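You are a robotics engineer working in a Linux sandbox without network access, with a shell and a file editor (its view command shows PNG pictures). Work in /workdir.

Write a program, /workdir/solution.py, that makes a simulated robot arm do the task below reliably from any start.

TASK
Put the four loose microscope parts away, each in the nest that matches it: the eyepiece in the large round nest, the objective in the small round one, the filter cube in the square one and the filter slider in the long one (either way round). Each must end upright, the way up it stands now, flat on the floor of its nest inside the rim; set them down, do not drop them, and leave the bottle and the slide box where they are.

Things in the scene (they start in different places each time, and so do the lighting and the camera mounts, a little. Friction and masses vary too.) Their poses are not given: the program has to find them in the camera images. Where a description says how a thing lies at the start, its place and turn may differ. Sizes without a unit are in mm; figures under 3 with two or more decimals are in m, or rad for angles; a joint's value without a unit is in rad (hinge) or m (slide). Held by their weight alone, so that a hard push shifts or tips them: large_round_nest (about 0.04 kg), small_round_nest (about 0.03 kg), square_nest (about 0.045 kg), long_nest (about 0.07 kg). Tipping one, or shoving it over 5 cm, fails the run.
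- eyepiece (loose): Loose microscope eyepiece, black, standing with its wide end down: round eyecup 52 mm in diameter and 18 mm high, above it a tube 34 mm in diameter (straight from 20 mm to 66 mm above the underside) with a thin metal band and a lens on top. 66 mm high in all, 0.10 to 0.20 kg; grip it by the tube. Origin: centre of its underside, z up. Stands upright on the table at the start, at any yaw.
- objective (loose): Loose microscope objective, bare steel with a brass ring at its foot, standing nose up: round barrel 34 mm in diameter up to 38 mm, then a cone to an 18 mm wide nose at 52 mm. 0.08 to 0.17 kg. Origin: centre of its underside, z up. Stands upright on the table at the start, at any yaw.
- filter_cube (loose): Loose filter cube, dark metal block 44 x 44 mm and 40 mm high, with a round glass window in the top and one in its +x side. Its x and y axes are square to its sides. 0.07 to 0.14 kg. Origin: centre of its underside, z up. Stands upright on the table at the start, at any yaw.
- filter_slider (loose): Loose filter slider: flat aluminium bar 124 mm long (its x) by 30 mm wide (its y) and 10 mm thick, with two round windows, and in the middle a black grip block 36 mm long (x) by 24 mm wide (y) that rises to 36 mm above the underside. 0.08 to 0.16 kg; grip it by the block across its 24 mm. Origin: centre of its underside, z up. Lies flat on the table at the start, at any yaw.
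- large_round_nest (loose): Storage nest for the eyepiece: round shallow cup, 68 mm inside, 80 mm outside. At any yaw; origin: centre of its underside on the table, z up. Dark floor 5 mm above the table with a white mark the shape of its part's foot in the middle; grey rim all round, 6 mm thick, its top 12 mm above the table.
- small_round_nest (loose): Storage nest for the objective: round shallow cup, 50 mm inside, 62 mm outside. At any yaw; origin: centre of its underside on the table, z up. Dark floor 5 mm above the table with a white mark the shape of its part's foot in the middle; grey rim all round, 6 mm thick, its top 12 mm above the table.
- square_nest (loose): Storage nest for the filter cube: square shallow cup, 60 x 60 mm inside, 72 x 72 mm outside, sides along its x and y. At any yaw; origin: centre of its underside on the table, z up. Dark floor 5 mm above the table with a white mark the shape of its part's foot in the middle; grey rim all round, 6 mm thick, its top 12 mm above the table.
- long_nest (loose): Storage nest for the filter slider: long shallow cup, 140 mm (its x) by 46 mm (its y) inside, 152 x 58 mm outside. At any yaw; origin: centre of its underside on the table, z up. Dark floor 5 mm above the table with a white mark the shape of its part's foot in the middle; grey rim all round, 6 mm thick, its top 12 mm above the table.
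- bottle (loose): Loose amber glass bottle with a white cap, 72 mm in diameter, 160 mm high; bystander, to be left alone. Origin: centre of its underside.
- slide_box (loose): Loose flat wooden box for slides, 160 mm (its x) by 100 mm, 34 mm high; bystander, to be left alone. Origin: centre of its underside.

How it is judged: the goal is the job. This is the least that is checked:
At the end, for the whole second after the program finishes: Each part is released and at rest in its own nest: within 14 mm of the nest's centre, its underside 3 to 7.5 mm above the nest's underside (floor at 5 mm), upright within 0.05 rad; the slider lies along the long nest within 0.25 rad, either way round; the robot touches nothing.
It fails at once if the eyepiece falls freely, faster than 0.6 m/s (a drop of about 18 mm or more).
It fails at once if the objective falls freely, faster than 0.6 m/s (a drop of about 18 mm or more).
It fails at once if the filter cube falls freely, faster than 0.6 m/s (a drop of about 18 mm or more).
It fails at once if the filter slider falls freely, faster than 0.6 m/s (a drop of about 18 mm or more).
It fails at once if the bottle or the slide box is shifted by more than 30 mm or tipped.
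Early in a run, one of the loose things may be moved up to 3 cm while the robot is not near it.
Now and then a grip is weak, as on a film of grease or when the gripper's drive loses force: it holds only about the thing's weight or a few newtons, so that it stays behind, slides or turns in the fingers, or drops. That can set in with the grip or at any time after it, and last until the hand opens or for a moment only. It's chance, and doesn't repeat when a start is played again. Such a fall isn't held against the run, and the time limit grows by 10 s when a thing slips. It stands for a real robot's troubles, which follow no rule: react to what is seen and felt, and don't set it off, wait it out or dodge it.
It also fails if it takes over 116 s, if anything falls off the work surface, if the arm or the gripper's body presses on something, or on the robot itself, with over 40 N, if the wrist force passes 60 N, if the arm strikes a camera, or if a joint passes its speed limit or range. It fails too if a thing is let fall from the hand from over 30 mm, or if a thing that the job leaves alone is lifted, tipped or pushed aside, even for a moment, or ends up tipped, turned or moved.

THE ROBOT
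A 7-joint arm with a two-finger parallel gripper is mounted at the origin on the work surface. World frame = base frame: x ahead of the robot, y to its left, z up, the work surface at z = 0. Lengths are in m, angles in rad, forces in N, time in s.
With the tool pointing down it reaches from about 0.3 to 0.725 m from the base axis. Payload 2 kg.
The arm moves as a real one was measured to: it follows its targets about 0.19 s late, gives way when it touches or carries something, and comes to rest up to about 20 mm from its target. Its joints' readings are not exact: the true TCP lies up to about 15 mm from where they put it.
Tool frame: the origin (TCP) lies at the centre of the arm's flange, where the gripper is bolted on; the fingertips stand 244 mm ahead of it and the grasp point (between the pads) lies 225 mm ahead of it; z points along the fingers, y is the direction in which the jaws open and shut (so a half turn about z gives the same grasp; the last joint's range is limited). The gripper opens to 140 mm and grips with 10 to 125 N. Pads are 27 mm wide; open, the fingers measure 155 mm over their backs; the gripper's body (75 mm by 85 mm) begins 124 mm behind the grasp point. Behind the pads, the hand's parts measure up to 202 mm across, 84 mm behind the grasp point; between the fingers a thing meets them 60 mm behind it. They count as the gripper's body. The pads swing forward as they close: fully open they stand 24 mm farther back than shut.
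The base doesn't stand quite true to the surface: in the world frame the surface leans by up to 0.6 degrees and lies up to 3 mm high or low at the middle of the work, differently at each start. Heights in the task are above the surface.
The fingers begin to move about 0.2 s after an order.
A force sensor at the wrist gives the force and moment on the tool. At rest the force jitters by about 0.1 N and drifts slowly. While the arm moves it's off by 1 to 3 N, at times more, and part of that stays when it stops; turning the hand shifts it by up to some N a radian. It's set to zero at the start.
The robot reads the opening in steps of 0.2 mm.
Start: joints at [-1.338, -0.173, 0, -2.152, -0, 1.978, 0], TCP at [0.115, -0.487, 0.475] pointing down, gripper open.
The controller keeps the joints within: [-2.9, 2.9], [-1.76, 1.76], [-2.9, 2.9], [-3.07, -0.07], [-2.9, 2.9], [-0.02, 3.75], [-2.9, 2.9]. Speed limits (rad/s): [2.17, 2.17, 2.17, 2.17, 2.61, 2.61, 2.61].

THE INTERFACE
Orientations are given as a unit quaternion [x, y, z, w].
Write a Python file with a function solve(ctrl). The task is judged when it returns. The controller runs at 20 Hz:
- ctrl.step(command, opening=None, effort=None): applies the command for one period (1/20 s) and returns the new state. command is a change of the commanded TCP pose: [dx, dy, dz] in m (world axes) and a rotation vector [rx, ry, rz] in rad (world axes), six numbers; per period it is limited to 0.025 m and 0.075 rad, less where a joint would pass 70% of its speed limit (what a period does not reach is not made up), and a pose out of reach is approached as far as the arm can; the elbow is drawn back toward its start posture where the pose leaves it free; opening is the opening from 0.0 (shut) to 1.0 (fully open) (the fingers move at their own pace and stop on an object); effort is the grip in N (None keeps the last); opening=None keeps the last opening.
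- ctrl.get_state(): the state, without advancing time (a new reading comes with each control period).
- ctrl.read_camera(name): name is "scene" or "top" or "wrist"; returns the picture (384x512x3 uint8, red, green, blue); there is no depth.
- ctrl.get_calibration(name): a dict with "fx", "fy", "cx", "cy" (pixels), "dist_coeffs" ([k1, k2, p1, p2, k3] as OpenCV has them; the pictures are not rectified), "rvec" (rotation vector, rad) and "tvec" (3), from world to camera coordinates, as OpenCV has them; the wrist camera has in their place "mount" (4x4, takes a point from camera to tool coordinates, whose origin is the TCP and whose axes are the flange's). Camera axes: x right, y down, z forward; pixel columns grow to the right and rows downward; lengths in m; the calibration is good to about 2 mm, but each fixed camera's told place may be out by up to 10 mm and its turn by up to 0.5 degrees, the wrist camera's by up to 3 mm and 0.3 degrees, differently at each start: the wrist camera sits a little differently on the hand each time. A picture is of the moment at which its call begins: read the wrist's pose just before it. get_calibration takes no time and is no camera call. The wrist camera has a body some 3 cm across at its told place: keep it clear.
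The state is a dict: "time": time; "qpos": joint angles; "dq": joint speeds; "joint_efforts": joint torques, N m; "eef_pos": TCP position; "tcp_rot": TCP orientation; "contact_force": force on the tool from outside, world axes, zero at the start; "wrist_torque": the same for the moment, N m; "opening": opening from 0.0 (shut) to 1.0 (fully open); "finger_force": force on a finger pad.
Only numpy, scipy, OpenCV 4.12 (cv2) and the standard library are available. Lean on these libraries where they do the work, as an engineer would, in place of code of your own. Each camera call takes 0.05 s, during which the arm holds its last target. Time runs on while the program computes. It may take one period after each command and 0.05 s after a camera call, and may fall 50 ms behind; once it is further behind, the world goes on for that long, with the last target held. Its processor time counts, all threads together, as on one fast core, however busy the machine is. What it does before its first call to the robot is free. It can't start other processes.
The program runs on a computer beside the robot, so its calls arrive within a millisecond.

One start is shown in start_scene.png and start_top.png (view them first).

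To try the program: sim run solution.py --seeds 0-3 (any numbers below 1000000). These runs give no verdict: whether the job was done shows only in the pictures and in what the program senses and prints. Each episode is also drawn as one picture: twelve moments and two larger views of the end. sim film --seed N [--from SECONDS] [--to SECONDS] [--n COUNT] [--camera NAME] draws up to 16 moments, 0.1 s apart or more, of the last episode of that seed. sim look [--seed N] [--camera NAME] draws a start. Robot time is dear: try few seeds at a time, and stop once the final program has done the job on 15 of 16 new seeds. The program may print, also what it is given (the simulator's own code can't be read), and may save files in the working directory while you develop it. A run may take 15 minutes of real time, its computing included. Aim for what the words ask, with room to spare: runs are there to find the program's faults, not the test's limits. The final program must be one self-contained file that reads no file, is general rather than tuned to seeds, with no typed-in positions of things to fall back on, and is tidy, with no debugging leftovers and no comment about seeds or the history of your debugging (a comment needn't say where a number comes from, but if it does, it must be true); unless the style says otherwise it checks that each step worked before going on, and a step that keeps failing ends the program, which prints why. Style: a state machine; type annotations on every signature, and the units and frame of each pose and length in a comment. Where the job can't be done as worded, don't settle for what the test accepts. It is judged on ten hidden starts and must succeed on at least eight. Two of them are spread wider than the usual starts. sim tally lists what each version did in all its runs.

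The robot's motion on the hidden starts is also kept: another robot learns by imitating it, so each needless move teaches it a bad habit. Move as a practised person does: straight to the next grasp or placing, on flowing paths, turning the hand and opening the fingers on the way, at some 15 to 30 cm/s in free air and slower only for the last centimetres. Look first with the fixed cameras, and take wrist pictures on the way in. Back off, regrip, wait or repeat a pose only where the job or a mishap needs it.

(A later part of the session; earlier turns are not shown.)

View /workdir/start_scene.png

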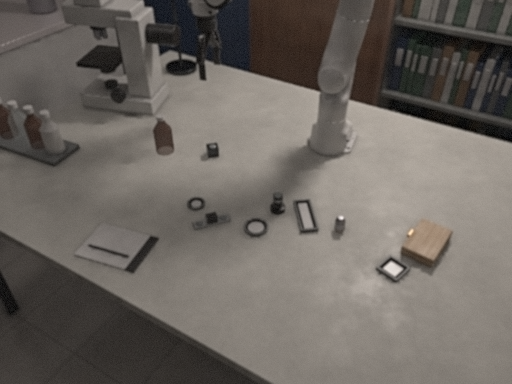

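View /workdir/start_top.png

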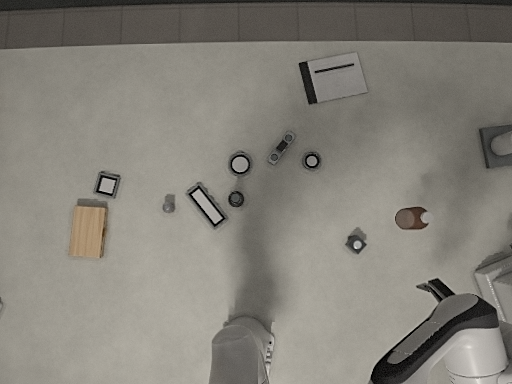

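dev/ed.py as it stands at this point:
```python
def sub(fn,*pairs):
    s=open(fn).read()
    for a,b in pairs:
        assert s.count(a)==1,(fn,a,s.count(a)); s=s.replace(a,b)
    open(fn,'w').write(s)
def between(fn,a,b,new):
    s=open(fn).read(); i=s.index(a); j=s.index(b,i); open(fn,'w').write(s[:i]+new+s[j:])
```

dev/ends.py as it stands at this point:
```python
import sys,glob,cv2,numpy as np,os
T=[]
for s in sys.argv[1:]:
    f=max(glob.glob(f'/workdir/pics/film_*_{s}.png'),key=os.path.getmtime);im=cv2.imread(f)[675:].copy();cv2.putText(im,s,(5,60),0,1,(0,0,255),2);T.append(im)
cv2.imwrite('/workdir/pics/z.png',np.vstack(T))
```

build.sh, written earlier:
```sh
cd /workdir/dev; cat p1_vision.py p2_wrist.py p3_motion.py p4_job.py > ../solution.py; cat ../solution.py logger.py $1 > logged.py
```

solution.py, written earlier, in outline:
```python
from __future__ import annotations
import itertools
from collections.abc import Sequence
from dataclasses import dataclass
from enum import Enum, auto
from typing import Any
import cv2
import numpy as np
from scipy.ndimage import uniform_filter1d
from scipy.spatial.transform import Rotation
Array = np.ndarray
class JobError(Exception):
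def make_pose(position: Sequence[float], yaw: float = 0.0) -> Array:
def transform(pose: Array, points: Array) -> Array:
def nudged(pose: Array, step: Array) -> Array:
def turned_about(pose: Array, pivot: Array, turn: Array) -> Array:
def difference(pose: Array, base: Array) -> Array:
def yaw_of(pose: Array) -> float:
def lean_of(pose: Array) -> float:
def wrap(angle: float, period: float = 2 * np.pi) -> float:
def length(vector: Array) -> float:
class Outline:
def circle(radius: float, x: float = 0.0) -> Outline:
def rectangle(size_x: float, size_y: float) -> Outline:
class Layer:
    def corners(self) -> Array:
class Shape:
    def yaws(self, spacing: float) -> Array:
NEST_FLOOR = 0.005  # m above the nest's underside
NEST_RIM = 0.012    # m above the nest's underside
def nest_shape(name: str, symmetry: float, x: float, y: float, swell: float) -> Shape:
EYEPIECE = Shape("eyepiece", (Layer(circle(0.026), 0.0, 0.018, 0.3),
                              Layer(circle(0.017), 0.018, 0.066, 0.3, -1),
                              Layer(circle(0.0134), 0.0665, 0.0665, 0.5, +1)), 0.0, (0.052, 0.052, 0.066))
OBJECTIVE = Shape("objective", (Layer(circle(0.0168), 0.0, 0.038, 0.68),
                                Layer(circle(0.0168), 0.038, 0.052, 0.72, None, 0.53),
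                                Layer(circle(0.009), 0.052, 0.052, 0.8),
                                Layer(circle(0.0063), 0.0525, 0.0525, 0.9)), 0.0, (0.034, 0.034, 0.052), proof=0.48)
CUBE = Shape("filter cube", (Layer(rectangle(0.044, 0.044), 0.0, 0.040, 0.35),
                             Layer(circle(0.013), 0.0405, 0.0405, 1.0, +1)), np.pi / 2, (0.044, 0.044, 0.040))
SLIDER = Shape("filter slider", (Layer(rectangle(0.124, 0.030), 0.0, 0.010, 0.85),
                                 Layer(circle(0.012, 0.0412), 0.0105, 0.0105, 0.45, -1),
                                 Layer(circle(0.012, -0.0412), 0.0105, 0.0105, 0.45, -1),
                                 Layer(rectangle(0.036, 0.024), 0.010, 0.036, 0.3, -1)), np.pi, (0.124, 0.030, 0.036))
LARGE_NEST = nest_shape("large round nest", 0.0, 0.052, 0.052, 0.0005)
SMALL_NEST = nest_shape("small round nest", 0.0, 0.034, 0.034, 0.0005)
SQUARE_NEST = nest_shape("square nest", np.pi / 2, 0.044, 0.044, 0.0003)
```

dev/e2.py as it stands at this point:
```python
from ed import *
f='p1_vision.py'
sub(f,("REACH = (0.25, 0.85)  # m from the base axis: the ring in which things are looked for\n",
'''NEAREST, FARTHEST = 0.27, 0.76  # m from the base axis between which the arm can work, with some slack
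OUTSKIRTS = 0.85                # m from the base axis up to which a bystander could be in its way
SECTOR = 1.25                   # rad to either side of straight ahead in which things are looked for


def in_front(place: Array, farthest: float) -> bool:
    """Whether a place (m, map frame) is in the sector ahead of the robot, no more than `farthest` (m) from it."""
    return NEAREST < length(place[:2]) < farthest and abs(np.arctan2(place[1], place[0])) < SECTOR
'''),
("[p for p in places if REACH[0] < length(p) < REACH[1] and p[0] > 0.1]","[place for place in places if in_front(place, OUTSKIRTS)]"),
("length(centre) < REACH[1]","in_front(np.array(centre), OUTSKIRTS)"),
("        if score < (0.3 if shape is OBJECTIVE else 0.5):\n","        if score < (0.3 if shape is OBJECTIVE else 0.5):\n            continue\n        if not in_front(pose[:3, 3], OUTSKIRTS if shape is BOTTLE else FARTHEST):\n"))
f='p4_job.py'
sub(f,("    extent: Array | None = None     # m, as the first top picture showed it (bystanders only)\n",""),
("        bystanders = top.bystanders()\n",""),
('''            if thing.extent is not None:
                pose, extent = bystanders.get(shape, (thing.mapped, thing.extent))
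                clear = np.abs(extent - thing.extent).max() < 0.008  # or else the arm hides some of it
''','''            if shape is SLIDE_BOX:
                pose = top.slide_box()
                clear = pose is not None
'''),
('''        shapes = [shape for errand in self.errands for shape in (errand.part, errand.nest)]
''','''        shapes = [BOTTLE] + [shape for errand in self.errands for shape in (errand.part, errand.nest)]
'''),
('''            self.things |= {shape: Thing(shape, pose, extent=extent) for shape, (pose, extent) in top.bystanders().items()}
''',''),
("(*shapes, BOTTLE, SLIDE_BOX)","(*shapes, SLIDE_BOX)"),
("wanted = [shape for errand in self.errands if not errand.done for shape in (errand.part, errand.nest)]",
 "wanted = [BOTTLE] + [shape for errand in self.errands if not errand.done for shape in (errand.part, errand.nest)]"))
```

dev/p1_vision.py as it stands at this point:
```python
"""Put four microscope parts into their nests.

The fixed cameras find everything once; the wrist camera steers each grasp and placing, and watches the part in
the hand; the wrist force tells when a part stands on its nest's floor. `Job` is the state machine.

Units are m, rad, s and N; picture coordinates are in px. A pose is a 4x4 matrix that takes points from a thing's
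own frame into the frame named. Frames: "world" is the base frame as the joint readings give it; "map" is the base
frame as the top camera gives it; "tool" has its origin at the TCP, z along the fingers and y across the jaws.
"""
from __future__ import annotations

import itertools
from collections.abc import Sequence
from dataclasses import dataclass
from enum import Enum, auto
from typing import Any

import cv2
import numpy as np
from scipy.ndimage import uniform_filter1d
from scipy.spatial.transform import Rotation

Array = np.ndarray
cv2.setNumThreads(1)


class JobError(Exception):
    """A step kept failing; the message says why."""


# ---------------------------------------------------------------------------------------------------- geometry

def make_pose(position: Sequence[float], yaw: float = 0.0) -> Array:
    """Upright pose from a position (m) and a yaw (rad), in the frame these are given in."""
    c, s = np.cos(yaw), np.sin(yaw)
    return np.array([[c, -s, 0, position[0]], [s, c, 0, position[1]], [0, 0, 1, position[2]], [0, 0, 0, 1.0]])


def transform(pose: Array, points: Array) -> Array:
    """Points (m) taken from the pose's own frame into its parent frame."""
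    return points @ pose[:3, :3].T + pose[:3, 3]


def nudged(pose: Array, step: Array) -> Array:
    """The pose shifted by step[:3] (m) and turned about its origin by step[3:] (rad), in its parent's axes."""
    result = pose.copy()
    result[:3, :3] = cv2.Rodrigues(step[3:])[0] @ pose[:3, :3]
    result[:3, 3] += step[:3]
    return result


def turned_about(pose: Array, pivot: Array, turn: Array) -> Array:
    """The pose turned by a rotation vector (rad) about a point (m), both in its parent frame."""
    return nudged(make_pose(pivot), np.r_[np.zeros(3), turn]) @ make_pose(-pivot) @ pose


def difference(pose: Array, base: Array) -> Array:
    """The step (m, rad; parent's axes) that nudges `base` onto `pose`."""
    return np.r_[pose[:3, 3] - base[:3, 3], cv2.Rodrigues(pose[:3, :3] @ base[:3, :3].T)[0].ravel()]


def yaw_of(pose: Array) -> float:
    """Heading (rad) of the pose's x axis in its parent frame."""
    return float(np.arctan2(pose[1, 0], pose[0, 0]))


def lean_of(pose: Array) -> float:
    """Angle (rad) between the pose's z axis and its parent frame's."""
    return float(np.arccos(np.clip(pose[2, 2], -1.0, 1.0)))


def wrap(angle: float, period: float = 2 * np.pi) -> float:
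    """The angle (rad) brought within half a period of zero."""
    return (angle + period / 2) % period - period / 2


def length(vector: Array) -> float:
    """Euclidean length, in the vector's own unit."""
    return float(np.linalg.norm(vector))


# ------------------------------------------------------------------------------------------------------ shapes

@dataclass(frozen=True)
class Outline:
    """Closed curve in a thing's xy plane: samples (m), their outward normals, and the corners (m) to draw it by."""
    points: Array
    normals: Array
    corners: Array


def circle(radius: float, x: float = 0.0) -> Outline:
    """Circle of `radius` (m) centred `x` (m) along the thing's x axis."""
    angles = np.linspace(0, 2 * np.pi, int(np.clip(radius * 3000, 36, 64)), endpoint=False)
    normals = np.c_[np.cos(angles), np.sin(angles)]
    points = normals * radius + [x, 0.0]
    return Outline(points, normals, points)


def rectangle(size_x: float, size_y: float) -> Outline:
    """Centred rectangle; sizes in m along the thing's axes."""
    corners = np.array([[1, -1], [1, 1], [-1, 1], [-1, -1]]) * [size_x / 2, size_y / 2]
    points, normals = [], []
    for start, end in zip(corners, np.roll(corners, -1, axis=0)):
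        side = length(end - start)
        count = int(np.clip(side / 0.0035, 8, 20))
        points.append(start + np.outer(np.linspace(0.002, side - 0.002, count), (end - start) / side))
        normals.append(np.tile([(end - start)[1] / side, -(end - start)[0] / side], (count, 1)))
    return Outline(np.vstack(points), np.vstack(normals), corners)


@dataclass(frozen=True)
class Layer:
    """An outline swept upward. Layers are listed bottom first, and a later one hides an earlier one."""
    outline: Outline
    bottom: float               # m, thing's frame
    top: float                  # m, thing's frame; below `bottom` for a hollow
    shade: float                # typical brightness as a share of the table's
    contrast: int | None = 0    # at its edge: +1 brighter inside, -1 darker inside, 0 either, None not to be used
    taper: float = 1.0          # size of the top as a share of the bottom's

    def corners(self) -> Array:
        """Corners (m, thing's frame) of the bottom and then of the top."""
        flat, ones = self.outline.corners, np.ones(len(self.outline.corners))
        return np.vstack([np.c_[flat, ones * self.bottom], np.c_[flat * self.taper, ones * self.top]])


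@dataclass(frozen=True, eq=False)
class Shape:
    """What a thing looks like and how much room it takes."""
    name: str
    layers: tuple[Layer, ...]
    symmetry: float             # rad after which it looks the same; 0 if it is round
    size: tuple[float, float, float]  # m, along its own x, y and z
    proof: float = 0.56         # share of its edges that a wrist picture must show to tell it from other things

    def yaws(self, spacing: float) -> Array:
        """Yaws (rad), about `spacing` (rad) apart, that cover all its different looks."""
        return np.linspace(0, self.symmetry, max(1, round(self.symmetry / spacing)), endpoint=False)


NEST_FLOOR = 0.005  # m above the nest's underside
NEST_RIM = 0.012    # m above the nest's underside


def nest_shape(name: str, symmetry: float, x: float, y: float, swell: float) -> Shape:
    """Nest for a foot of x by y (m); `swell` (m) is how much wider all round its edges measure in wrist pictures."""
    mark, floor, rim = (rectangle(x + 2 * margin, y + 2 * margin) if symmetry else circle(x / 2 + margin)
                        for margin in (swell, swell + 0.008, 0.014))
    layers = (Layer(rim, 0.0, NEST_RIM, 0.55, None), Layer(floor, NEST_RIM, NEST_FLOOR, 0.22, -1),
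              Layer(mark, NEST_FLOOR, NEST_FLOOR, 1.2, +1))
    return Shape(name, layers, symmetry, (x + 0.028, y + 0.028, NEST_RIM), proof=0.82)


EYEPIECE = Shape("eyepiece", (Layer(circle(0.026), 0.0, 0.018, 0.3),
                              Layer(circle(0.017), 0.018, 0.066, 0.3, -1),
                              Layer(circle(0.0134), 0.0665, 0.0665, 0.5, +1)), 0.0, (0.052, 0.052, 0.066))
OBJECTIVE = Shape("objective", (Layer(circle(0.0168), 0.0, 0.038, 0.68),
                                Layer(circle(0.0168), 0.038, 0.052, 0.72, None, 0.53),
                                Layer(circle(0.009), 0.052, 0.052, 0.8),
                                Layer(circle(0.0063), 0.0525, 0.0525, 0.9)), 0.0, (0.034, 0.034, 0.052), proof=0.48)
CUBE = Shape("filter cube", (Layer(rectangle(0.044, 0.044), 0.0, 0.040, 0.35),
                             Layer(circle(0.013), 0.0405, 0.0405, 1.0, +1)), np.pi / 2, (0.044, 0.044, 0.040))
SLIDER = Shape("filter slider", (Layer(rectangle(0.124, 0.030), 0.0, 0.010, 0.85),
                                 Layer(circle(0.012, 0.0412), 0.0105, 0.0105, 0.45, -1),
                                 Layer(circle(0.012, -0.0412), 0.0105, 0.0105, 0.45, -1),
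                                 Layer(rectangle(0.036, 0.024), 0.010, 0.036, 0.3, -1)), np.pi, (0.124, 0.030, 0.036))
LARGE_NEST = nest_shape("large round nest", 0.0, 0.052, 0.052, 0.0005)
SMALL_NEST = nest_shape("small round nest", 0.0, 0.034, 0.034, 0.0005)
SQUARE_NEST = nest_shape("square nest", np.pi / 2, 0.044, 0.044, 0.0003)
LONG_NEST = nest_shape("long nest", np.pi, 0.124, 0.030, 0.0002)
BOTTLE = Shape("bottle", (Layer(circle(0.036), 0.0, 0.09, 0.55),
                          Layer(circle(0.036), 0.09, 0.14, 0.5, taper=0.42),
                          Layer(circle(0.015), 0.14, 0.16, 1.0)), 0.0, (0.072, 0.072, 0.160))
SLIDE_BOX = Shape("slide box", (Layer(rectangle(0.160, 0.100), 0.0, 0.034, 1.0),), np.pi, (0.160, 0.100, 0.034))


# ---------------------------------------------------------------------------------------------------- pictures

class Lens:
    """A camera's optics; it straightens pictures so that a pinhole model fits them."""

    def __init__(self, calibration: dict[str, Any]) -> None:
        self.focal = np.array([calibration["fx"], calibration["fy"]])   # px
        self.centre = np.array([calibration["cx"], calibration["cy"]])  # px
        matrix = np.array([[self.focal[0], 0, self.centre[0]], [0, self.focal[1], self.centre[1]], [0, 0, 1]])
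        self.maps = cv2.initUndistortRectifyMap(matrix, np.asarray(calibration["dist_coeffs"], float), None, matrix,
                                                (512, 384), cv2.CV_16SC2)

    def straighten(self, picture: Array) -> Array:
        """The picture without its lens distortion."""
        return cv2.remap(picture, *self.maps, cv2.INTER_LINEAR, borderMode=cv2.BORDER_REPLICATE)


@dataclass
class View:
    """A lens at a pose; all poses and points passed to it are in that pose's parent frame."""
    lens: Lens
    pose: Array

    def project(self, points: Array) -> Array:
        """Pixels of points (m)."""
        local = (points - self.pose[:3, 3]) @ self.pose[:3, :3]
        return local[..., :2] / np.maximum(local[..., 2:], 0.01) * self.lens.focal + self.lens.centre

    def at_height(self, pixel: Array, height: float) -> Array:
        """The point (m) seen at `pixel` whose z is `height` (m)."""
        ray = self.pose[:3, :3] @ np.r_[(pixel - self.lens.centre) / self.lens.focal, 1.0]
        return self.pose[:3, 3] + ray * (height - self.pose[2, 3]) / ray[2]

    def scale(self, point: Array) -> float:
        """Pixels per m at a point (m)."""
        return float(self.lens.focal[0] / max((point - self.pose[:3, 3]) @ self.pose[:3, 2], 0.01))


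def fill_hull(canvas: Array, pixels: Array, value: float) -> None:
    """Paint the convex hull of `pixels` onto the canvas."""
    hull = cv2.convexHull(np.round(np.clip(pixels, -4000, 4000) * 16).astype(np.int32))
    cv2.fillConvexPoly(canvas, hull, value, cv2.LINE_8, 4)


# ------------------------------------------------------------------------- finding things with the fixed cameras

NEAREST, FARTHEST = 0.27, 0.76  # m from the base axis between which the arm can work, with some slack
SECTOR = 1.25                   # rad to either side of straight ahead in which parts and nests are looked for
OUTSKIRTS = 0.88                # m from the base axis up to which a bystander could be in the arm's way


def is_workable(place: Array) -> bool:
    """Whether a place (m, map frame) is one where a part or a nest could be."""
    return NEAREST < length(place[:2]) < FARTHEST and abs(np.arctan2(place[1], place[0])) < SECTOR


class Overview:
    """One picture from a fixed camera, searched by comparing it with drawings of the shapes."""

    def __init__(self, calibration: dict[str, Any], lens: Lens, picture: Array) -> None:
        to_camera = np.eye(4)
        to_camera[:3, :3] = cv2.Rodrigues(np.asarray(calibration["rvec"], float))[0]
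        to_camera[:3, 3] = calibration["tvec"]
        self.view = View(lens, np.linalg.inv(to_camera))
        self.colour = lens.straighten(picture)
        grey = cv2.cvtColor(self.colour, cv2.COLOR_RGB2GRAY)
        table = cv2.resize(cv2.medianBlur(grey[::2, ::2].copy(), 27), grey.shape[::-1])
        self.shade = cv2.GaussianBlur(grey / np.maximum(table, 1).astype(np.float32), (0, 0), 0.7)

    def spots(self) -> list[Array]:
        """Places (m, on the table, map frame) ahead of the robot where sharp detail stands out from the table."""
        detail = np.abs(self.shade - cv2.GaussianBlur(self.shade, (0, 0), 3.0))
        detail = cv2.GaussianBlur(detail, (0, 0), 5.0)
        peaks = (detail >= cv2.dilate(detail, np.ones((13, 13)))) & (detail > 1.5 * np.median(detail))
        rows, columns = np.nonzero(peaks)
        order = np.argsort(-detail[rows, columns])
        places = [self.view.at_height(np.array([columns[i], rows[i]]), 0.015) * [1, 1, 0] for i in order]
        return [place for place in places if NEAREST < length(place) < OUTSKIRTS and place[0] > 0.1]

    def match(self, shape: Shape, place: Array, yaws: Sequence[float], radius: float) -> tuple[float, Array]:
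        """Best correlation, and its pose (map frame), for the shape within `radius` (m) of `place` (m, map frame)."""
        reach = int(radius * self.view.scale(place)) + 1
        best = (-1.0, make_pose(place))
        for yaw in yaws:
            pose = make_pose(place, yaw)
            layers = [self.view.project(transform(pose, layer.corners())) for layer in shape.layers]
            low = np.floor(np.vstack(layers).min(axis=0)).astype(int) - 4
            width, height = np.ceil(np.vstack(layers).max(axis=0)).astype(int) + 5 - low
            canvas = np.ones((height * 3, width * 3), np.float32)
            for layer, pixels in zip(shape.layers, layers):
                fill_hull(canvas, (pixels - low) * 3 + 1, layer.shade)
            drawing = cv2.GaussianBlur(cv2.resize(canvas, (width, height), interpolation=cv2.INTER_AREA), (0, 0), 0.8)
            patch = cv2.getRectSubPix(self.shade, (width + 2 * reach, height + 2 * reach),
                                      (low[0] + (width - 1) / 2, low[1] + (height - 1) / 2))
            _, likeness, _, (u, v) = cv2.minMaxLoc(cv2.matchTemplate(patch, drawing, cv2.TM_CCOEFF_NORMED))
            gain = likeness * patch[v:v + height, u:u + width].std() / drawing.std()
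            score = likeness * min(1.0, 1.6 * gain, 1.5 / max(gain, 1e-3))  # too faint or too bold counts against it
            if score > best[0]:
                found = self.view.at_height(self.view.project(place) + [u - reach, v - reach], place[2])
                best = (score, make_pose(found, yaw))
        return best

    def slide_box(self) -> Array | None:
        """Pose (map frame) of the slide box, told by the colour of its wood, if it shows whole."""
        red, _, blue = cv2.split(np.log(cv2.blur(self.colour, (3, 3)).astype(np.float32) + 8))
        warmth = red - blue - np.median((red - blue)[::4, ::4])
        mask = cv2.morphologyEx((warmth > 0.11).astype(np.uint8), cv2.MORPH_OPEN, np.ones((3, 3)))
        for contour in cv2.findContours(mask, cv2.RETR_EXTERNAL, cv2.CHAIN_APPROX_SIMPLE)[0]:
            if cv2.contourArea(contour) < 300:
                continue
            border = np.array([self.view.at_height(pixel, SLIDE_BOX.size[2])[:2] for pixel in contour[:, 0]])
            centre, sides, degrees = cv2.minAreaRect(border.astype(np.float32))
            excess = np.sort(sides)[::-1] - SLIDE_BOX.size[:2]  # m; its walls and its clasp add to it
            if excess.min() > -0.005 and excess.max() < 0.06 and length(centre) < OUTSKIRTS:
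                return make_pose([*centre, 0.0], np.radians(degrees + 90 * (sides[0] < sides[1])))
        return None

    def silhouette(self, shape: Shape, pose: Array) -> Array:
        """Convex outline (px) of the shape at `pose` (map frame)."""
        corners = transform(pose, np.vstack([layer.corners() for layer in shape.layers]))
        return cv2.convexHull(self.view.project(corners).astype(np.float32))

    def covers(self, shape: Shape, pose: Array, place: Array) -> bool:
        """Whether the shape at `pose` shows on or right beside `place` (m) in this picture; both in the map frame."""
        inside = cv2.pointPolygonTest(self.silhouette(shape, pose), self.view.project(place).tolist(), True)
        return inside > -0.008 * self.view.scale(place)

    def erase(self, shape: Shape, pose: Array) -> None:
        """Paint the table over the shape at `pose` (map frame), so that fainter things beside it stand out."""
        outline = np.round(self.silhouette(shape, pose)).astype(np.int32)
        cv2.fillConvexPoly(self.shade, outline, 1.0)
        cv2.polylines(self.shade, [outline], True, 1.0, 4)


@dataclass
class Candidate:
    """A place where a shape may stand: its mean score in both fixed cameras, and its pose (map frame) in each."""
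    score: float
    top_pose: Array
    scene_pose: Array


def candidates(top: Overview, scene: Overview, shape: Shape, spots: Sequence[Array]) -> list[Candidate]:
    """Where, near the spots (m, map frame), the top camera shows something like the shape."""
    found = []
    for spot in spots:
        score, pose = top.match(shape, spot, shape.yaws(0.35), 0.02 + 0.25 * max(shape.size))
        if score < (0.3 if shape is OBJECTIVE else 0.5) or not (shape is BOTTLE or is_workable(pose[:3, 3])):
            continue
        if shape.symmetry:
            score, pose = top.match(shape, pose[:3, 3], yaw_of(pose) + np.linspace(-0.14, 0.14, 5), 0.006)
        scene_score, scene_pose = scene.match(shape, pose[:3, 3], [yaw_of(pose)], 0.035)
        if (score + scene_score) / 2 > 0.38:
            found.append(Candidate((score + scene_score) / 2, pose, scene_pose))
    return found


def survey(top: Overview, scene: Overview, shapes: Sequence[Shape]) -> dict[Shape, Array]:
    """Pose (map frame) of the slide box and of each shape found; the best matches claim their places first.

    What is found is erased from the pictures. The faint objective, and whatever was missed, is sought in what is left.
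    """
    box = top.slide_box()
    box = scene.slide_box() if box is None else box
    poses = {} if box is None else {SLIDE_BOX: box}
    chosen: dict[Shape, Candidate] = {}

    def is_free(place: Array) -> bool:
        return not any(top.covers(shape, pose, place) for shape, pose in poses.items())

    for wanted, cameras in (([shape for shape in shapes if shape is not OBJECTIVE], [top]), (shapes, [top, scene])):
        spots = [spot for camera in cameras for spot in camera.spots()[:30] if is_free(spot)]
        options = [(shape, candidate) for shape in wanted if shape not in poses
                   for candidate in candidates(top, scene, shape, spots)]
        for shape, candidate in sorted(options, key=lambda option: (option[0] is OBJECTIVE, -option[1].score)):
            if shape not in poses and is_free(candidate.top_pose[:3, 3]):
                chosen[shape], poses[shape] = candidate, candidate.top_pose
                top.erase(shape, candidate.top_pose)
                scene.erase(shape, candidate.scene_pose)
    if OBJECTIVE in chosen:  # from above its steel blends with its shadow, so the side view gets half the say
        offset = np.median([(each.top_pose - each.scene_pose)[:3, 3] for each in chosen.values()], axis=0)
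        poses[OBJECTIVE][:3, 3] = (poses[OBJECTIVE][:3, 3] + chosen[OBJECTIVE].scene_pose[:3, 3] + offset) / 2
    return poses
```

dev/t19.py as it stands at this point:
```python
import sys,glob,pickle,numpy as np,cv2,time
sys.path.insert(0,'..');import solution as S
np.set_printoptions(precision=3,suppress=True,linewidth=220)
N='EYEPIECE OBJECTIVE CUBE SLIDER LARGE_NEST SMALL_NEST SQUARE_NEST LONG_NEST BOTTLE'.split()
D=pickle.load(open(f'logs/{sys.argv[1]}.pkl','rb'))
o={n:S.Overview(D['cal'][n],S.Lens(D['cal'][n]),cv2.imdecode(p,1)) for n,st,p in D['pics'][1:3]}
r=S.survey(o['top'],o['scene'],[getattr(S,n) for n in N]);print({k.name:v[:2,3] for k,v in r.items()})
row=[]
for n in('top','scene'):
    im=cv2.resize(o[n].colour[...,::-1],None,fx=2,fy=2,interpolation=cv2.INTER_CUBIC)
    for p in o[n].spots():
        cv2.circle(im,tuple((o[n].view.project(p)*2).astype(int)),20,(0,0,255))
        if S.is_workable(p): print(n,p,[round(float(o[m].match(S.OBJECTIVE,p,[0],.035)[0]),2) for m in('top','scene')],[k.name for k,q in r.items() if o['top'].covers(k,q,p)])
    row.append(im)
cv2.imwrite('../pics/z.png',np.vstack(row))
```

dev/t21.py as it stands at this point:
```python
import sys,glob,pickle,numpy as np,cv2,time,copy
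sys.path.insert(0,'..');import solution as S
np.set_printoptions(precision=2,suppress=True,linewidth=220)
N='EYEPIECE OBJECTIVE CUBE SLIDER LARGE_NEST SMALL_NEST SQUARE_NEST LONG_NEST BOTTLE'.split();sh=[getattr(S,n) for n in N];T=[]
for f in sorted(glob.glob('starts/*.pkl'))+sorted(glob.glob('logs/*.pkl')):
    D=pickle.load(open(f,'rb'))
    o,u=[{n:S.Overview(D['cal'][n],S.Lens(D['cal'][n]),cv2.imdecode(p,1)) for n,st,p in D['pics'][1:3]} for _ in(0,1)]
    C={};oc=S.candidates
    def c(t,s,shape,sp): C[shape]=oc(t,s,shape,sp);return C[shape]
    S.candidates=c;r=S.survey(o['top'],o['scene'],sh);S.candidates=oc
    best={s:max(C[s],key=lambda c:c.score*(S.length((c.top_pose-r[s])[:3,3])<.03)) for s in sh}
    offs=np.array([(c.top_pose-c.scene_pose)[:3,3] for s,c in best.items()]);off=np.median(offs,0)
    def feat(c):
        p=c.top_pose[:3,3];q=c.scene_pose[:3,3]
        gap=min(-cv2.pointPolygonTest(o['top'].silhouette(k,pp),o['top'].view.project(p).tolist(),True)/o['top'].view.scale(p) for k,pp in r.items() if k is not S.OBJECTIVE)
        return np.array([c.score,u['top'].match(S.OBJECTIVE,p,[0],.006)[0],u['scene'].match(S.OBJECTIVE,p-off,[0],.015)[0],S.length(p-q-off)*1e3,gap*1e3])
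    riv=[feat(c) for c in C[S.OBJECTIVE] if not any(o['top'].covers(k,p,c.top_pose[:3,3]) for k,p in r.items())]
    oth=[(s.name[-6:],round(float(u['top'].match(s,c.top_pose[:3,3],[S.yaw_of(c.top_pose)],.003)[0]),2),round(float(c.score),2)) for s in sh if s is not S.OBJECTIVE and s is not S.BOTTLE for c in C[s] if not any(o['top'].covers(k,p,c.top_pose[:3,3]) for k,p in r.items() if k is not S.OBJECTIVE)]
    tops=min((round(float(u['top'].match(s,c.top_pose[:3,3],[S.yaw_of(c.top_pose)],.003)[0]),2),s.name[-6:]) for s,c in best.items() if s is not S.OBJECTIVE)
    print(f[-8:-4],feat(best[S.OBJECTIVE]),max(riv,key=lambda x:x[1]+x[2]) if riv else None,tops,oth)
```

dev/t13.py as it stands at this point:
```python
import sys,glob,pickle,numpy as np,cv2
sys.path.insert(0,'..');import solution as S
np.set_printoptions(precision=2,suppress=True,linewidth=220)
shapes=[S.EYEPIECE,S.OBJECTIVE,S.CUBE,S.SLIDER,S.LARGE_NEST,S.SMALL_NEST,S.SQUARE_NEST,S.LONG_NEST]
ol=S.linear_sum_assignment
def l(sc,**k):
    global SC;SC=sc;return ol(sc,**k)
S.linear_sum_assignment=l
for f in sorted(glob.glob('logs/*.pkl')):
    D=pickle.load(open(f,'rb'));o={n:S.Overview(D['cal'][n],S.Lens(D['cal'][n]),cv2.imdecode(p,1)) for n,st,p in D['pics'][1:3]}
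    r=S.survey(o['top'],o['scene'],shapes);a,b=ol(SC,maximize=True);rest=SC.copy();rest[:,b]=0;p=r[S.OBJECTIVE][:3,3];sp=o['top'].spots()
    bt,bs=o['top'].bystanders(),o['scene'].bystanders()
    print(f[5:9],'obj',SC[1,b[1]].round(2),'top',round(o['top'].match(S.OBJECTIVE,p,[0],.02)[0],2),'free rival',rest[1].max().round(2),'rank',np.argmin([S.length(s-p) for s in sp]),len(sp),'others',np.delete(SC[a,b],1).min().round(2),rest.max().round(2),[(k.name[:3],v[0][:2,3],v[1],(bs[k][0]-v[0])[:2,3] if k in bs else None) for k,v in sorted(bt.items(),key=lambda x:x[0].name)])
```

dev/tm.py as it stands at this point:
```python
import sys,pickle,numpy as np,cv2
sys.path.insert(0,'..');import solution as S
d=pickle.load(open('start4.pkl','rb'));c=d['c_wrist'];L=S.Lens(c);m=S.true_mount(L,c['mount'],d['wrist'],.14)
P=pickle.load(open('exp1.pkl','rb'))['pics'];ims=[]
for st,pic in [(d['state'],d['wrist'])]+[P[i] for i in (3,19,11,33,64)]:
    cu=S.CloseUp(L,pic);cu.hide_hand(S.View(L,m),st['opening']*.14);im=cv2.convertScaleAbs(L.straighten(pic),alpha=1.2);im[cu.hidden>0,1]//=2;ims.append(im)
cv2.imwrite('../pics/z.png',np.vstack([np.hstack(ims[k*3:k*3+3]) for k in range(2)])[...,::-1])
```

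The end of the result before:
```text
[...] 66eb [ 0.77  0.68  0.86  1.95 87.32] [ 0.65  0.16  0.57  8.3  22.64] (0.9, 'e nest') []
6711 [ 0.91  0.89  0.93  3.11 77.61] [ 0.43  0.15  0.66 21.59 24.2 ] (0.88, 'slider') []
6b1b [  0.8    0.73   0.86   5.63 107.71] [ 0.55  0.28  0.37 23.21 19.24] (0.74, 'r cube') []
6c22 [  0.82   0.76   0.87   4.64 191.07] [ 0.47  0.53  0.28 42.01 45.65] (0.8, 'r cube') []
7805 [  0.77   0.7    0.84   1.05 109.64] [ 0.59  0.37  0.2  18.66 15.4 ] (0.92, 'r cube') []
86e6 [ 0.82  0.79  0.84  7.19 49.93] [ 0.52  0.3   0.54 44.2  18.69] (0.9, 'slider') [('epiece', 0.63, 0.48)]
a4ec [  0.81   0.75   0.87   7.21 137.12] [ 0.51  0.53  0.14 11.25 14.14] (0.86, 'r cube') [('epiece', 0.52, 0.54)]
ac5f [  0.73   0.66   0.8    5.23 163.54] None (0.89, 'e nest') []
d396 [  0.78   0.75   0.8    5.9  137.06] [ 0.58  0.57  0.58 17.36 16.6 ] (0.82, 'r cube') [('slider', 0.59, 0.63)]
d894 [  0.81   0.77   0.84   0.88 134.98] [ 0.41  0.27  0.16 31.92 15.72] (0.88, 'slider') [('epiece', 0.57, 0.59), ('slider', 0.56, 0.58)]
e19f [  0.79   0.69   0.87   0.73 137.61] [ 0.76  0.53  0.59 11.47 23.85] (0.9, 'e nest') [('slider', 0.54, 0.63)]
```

```bash
cd /workdir/dev && cat > e6.py <<'E'
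from ed import *
f='p1_vision.py'
sub(f,('''        self.shade = cv2.GaussianBlur(grey / np.maximum(table, 1).astype(np.float32), (0, 0), 0.7)
''','''        shade = np.minimum(grey / np.maximum(table, 1).astype(np.float32), GLARE)
        self.shade = cv2.GaussianBlur(shade, (0, 0), 0.7)  # brightness as a share of the table's
        self.rest = self.shade.copy()                      # the same with the things found so far erased
'''),
("np.abs(self.shade - cv2.GaussianBlur(self.shade, (0, 0), 3.0))","np.abs(self.rest - cv2.GaussianBlur(self.rest, (0, 0), 3.0))"),
("cv2.fillConvexPoly(self.shade, outline, 1.0)","cv2.fillConvexPoly(self.rest, outline, 1.0)"),
("cv2.polylines(self.shade,","cv2.polylines(self.rest,"),
("so that fainter things beside it stand out.","so that fainter spots beside it stand out."),
("\n\ndef is_workable","GLARE = 1.2                     # share of the table's brightness at which highlights are cut off\n\n\ndef is_workable"),
("(0.3 if shape is OBJECTIVE else 0.5)","(0.3 if shape is OBJECTIVE else 0.45)"),
('''        if (score + scene_score) / 2 > 0.38:
            found.append(Candidate((score + scene_score) / 2, pose, scene_pose))
''','''        score += (0.5 if shape is OBJECTIVE else 0.2) * (scene_score - score)  # the rest are most distinct from above
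        if score > 0.4:
            found.append(Candidate(score, pose, scene_pose))
'''),
("its mean score in both fixed cameras","its score from both fixed cameras"))
E
python3 e6.py && sh build.sh && cat > t22.py <<'E'
import sys,glob,pickle,numpy as np,cv2,time,copy
sys.path.insert(0,'..');import solution as S
np.set_printoptions(precision=2,suppress=True,linewidth=220)
N='EYEPIECE OBJECTIVE CUBE SLIDER LARGE_NEST SMALL_NEST SQUARE_NEST LONG_NEST BOTTLE'.split();sh=[getattr(S,n) for n in N]
for S.GLARE in map(float,sys.argv[1:]):
  R=[];M=[];T=[]
  for f in sorted(glob.glob('starts/*.pkl'))+sorted(glob.glob('logs/*.pkl')):
    D=pickle.load(open(f,'rb'))
    o={n:S.Overview(D['cal'][n],S.Lens(D['cal'][n]),cv2.imdecode(p,1)) for n,st,p in D['pics'][1:3]}
    C={};oc=S.candidates
    def c(t,s,shape,sp): x=oc(t,s,shape,sp);C[shape]=copy.deepcopy(x);return x
    S.candidates=c;t=time.process_time();r=S.survey(o['top'],o['scene'],sh);t=time.process_time()-t;S.candidates=oc
    assert len(r)==10,f
    true={s:max(c.score for c in C[s] if S.length((c.top_pose-r[s])[:3,3])<.03) for s in sh}
    at=lambda c:[k for k,p in r.items() if o['top'].covers(k,p,c.top_pose[:3,3])]
    riv={s:max([c.score for c in C[s] if at(c)==[] or (at(c)==[S.OBJECTIVE] and s is not S.OBJECTIVE)]+[0.]) for s in sh}
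    m=min((max(true[s],true[k])-c.score) for s in sh if s is not S.OBJECTIVE for c in C[s] for k in at(c) if k in true and k is not s)
    R.append([list(true.values()),list(riv.values())]);M.append((m,t))
    if true[S.OBJECTIVE]-riv[S.OBJECTIVE]<.15: print(f[-8:-4],true[S.OBJECTIVE],riv[S.OBJECTIVE])
    row=[]
    for n in('top','scene'):
        v=o[n].view;cc=v.project(r[S.OBJECTIVE][:3,3]+[0,0,.025]);w=48;K=3
        im=cv2.resize(cv2.getRectSubPix(o[n].colour,(w,w),tuple(cc))[...,::-1],None,fx=K,fy=K,interpolation=cv2.INTER_CUBIC)
        if n=='top':cv2.polylines(im,[((o[n].silhouette(S.OBJECTIVE,r[S.OBJECTIVE])-cc+w/2)*K).astype(np.int32)],True,(0,255,0))
        row.append(im)
    cv2.putText(row[0],f[-8:-4],(0,12),0,.45,(0,0,255));T.append(np.hstack(row))
  R=np.array(R);M=np.array(M);print(S.GLARE,'true',R[:,0].min(0),'rival',R[:,1].max(0),'margin',(R[:,0]-R[:,1]).min(0),'greedy',M[:,0].min().round(2),'t',M[:,1].mean().round(2))
T+=[T[0]*0]*(-len(T)%5);cv2.imwrite('../pics/z.png',np.vstack([np.hstack(T[i:i+5]) for i in range(0,len(T),5)]))
E
python3 t22.py 9 1.05 1.2
```

View /workdir/pics/z.png

```text
9.0 true [0.85 0.65 0.64 0.76 0.86 0.88 0.88 0.84 0.91] rival [0.67 0.63 0.49 0.68 0.   0.   0.   0.   0.65] margin [0.26 0.2  0.34 0.17 0.86 0.88 0.88 0.84 0.29] greedy 0.07 t 0.48
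1.05 true [0.85 0.65 0.72 0.76 0.85 0.88 0.87 0.84 0.92] rival [0.64 0.63 0.49 0.69 0.   0.   0.   0.   0.59] margin [0.29 0.2  0.35 0.17 0.85 0.88 0.87 0.84 0.35] greedy 0.06 t 0.49
1.2 true [0.85 0.65 0.7  0.76 0.86 0.88 0.88 0.84 0.91] rival [0.68 0.63 0.49 0.68 0.   0.   0.   0.   0.62] margin [0.25 0.2  0.34 0.17 0.86 0.88 0.88 0.84 0.31] greedy 0.07 t 0.47
```

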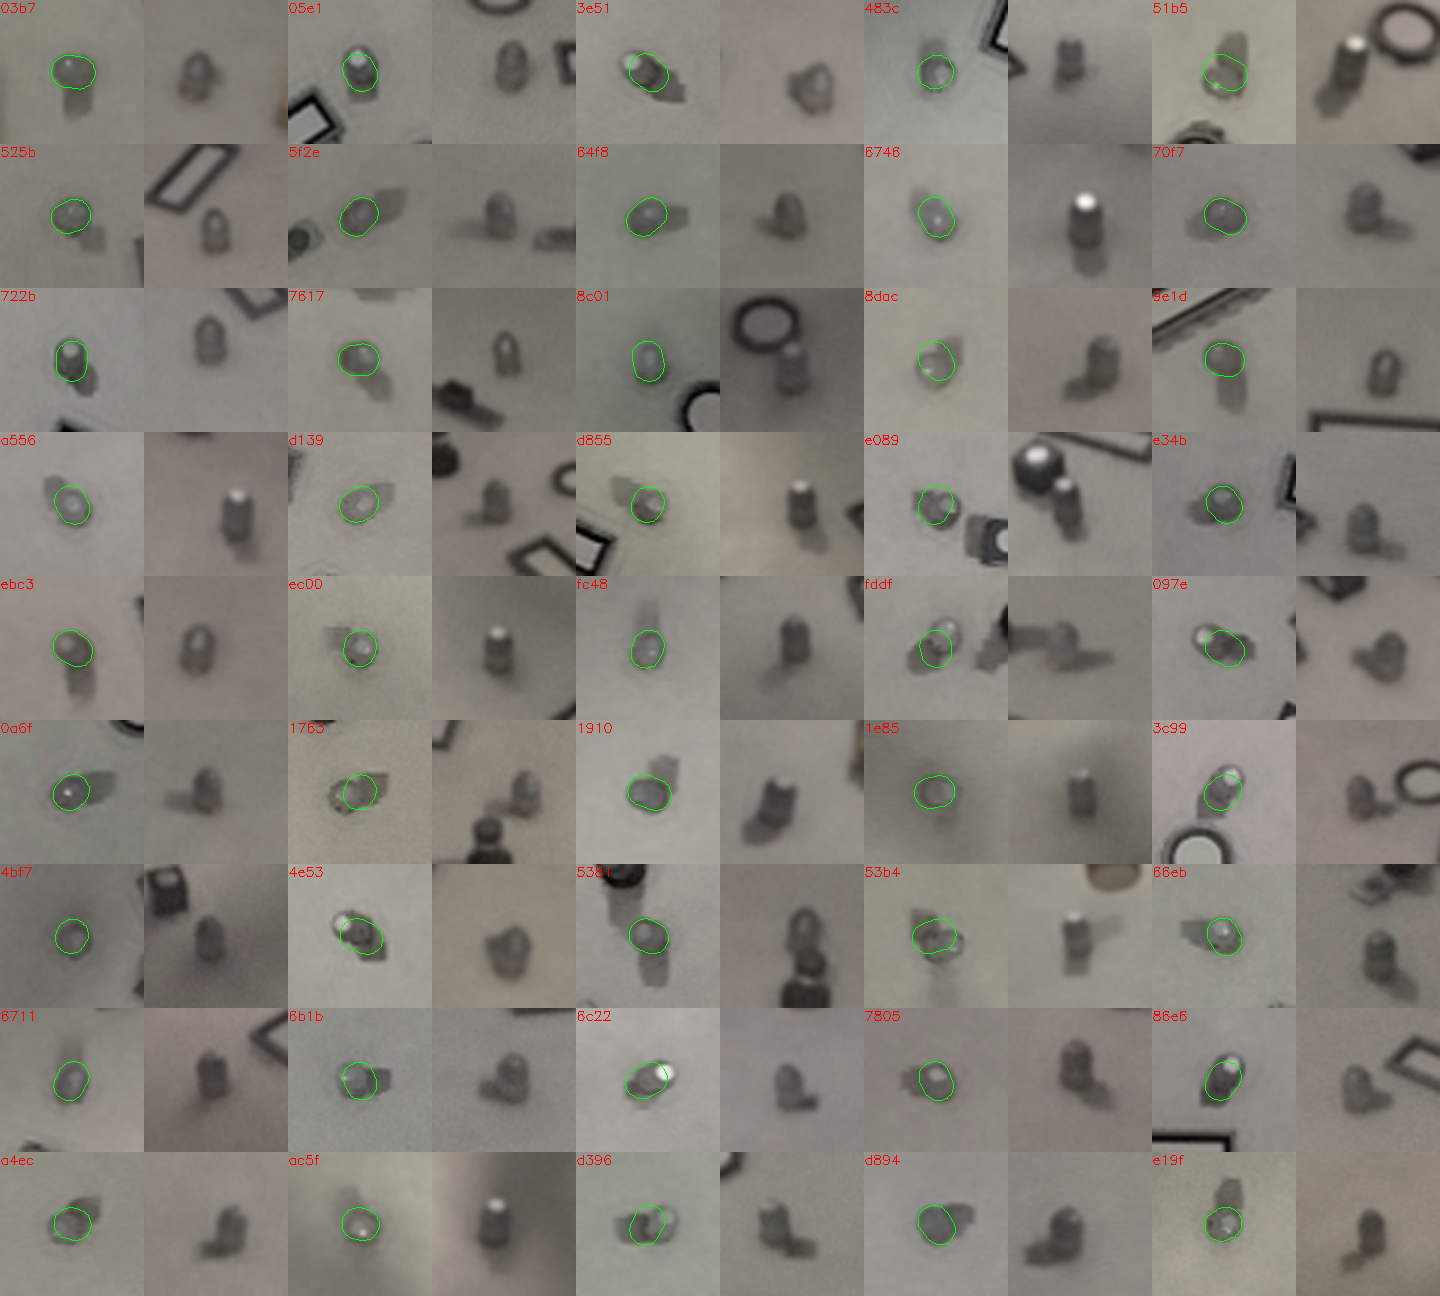

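```bash
cd /workdir && python3 -m pyflakes solution.py; awk 'length>120' solution.py; sed -n '/finding things with the fixed/,/measuring things with the wrist/p' solution.py; md5sum solution.py; sim run solution.py --seeds 25 | grep -v -E "drawn|printed" && python3 dev/ends.py 25 26 27 28
```

View /workdir/pics/z.png

```text
# ------------------------------------------------------------------------- finding things with the fixed cameras

NEAREST, FARTHEST = 0.27, 0.76  # m from the base axis between which the arm can work, with some slack
SECTOR = 1.25                   # rad to either side of straight ahead in which parts and nests are looked for
OUTSKIRTS = 0.88                # m from the base axis up to which a bystander could be in the arm's way
GLARE = 1.2                     # share of the table's brightness at which highlights are cut off


def is_workable(place: Array) -> bool:
    """Whether a place (m, map frame) is one where a part or a nest could be."""
    return NEAREST < length(place[:2]) < FARTHEST and abs(np.arctan2(place[1], place[0])) < SECTOR


class Overview:
    """One picture from a fixed camera, searched by comparing it with drawings of the shapes."""

    def __init__(self, calibration: dict[str, Any], lens: Lens, picture: Array) -> None:
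        to_camera = np.eye(4)
        to_camera[:3, :3] = cv2.Rodrigues(np.asarray(calibration["rvec"], float))[0]
        to_camera[:3, 3] = calibration["tvec"]
        self.view = View(lens, np.linalg.inv(to_camera))
        self.colour = lens.straighten(picture)
        grey = cv2.cvtColor(self.colour, cv2.COLOR_RGB2GRAY)
        table = cv2.resize(cv2.medianBlur(grey[::2, ::2].copy(), 27), grey.shape[::-1])
        shade = np.minimum(grey / np.maximum(table, 1).astype(np.float32), GLARE)
        self.shade = cv2.GaussianBlur(shade, (0, 0), 0.7)  # brightness as a share of the table's
        self.rest = self.shade.copy()                      # the same with the things found so far erased

    def spots(self) -> list[Array]:
        """Places (m, on the table, map frame) ahead of the robot where sharp detail stands out from the table."""
        detail = np.abs(self.rest - cv2.GaussianBlur(self.rest, (0, 0), 3.0))
        detail = cv2.GaussianBlur(detail, (0, 0), 5.0)
        peaks = (detail >= cv2.dilate(detail, np.ones((13, 13)))) & (detail > 1.5 * np.median(detail))
        rows, columns = np.nonzero(peaks)
        order = np.argsort(-detail[rows, columns])
        places = [self.view.at_height(np.array([columns[i], rows[i]]), 0.015) * [1, 1, 0] for i in order]
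        return [place for place in places if NEAREST < length(place) < OUTSKIRTS and place[0] > 0.1]

    def match(self, shape: Shape, place: Array, yaws: Sequence[float], radius: float) -> tuple[float, Array]:
        """Best correlation, and its pose (map frame), for the shape within `radius` (m) of `place` (m, map frame)."""
        reach = int(radius * self.view.scale(place)) + 1
        best = (-1.0, make_pose(place))
        for yaw in yaws:
            pose = make_pose(place, yaw)
            layers = [self.view.project(transform(pose, layer.corners())) for layer in shape.layers]
            low = np.floor(np.vstack(layers).min(axis=0)).astype(int) - 4
            width, height = np.ceil(np.vstack(layers).max(axis=0)).astype(int) + 5 - low
            canvas = np.ones((height * 3, width * 3), np.float32)
            for layer, pixels in zip(shape.layers, layers):
                fill_hull(canvas, (pixels - low) * 3 + 1, layer.shade)
            drawing = cv2.GaussianBlur(cv2.resize(canvas, (width, height), interpolation=cv2.INTER_AREA), (0, 0), 0.8)
            patch = cv2.getRectSubPix(self.shade, (width + 2 * reach, height + 2 * reach),
                                      (low[0] + (width - 1) / 2, low[1] + (height - 1) / 2))
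            _, likeness, _, (u, v) = cv2.minMaxLoc(cv2.matchTemplate(patch, drawing, cv2.TM_CCOEFF_NORMED))
            gain = likeness * patch[v:v + height, u:u + width].std() / drawing.std()
            score = likeness * min(1.0, 1.6 * gain, 1.5 / max(gain, 1e-3))  # too faint or too bold counts against it
            if score > best[0]:
                found = self.view.at_height(self.view.project(place) + [u - reach, v - reach], place[2])
                best = (score, make_pose(found, yaw))
        return best

    def slide_box(self) -> Array | None:
        """Pose (map frame) of the slide box, told by the colour of its wood, if it shows whole."""
        red, _, blue = cv2.split(np.log(cv2.blur(self.colour, (3, 3)).astype(np.float32) + 8))
        warmth = red - blue - np.median((red - blue)[::4, ::4])
        mask = cv2.morphologyEx((warmth > 0.11).astype(np.uint8), cv2.MORPH_OPEN, np.ones((3, 3)))
        for contour in cv2.findContours(mask, cv2.RETR_EXTERNAL, cv2.CHAIN_APPROX_SIMPLE)[0]:
            if cv2.contourArea(contour) < 300:
                continue
            border = np.array([self.view.at_height(pixel, SLIDE_BOX.size[2])[:2] for pixel in contour[:, 0]])
            centre, sides, degrees = cv2.minAreaRect(border.astype(np.float32))
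            excess = np.sort(sides)[::-1] - SLIDE_BOX.size[:2]  # m; its walls and its clasp add to it
            if excess.min() > -0.005 and excess.max() < 0.06 and length(centre) < OUTSKIRTS:
                return make_pose([*centre, 0.0], np.radians(degrees + 90 * (sides[0] < sides[1])))
        return None

    def silhouette(self, shape: Shape, pose: Array) -> Array:
        """Convex outline (px) of the shape at `pose` (map frame)."""
        corners = transform(pose, np.vstack([layer.corners() for layer in shape.layers]))
        return cv2.convexHull(self.view.project(corners).astype(np.float32))

    def covers(self, shape: Shape, pose: Array, place: Array) -> bool:
        """Whether the shape at `pose` shows on or right beside `place` (m) in this picture; both in the map frame."""
        inside = cv2.pointPolygonTest(self.silhouette(shape, pose), self.view.project(place).tolist(), True)
        return inside > -0.008 * self.view.scale(place)

    def erase(self, shape: Shape, pose: Array) -> None:
        """Paint the table over the shape at `pose` (map frame), so that fainter spots beside it stand out."""
        outline = np.round(self.silhouette(shape, pose)).astype(np.int32)
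        cv2.fillConvexPoly(self.rest, outline, 1.0)
        cv2.polylines(self.rest, [outline], True, 1.0, 4)


@dataclass
class Candidate:
    """A place where a shape may stand: its score from both fixed cameras, and its pose (map frame) in each."""
    score: float
    top_pose: Array
    scene_pose: Array


def candidates(top: Overview, scene: Overview, shape: Shape, spots: Sequence[Array]) -> list[Candidate]:
    """Where, near the spots (m, map frame), the top camera shows something like the shape."""
    found = []
    for spot in spots:
        score, pose = top.match(shape, spot, shape.yaws(0.35), 0.02 + 0.25 * max(shape.size))
        if score < (0.3 if shape is OBJECTIVE else 0.45) or not (shape is BOTTLE or is_workable(pose[:3, 3])):
            continue
        if shape.symmetry:
            score, pose = top.match(shape, pose[:3, 3], yaw_of(pose) + np.linspace(-0.14, 0.14, 5), 0.006)
        scene_score, scene_pose = scene.match(shape, pose[:3, 3], [yaw_of(pose)], 0.035)
        score += (0.5 if shape is OBJECTIVE else 0.2) * (scene_score - score)  # the rest are most distinct from above
        if score > 0.4:
            found.append(Candidate(score, pose, scene_pose))
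    return found


def survey(top: Overview, scene: Overview, shapes: Sequence[Shape]) -> dict[Shape, Array]:
    """Pose (map frame) of the slide box and of each shape found; the best matches claim their places first.

    What is found is erased from the pictures. The faint objective, and whatever was missed, is sought in what is left.
    """
    box = top.slide_box()
    box = scene.slide_box() if box is None else box
    poses = {} if box is None else {SLIDE_BOX: box}
    chosen: dict[Shape, Candidate] = {}

    def is_free(place: Array) -> bool:
        return not any(top.covers(shape, pose, place) for shape, pose in poses.items())

    for wanted, cameras in (([shape for shape in shapes if shape is not OBJECTIVE], [top]), (shapes, [top, scene])):
        spots = [spot for camera in cameras for spot in camera.spots()[:30] if is_free(spot)]
        options = [(shape, candidate) for shape in wanted if shape not in poses
                   for candidate in candidates(top, scene, shape, spots)]
        for shape, candidate in sorted(options, key=lambda option: (option[0] is OBJECTIVE, -option[1].score)):
            if shape not in poses and is_free(candidate.top_pose[:3, 3]):
                chosen[shape], poses[shape] = candidate, candidate.top_pose
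                top.erase(shape, candidate.top_pose)
                scene.erase(shape, candidate.scene_pose)
    if OBJECTIVE in chosen:  # from above its steel blends with its shadow, so the side view gets half the say
        offset = np.median([(each.top_pose - each.scene_pose)[:3, 3] for each in chosen.values()], axis=0)
        poses[OBJECTIVE][:3, 3] = (poses[OBJECTIVE][:3, 3] + chosen[OBJECTIVE].scene_pose[:3, 3] + offset) / 2
    return poses


# ------------------------------------------------------------------------ measuring things with the wrist camera
9c1ed31391c80e49e92143e4f1307e32  solution.py
seed 25: ran (30.06 s, 0.51 s of it while the program computed)
  peaks (forces smoothed over 0.04 s; joint_speed as a share of its limit): {'wrist_N': 7.6, 'joint_speed': 0.53}
      7.7 s  the filter cube is in its nest
     10.8 s  the long nest has been moved
     15.4 s  the eyepiece is in its nest
     21.0 s  the objective is in its nest
     28.0 s  the filter slider is in its nest
     28.8 s  all four parts are in their nests
1 run
```

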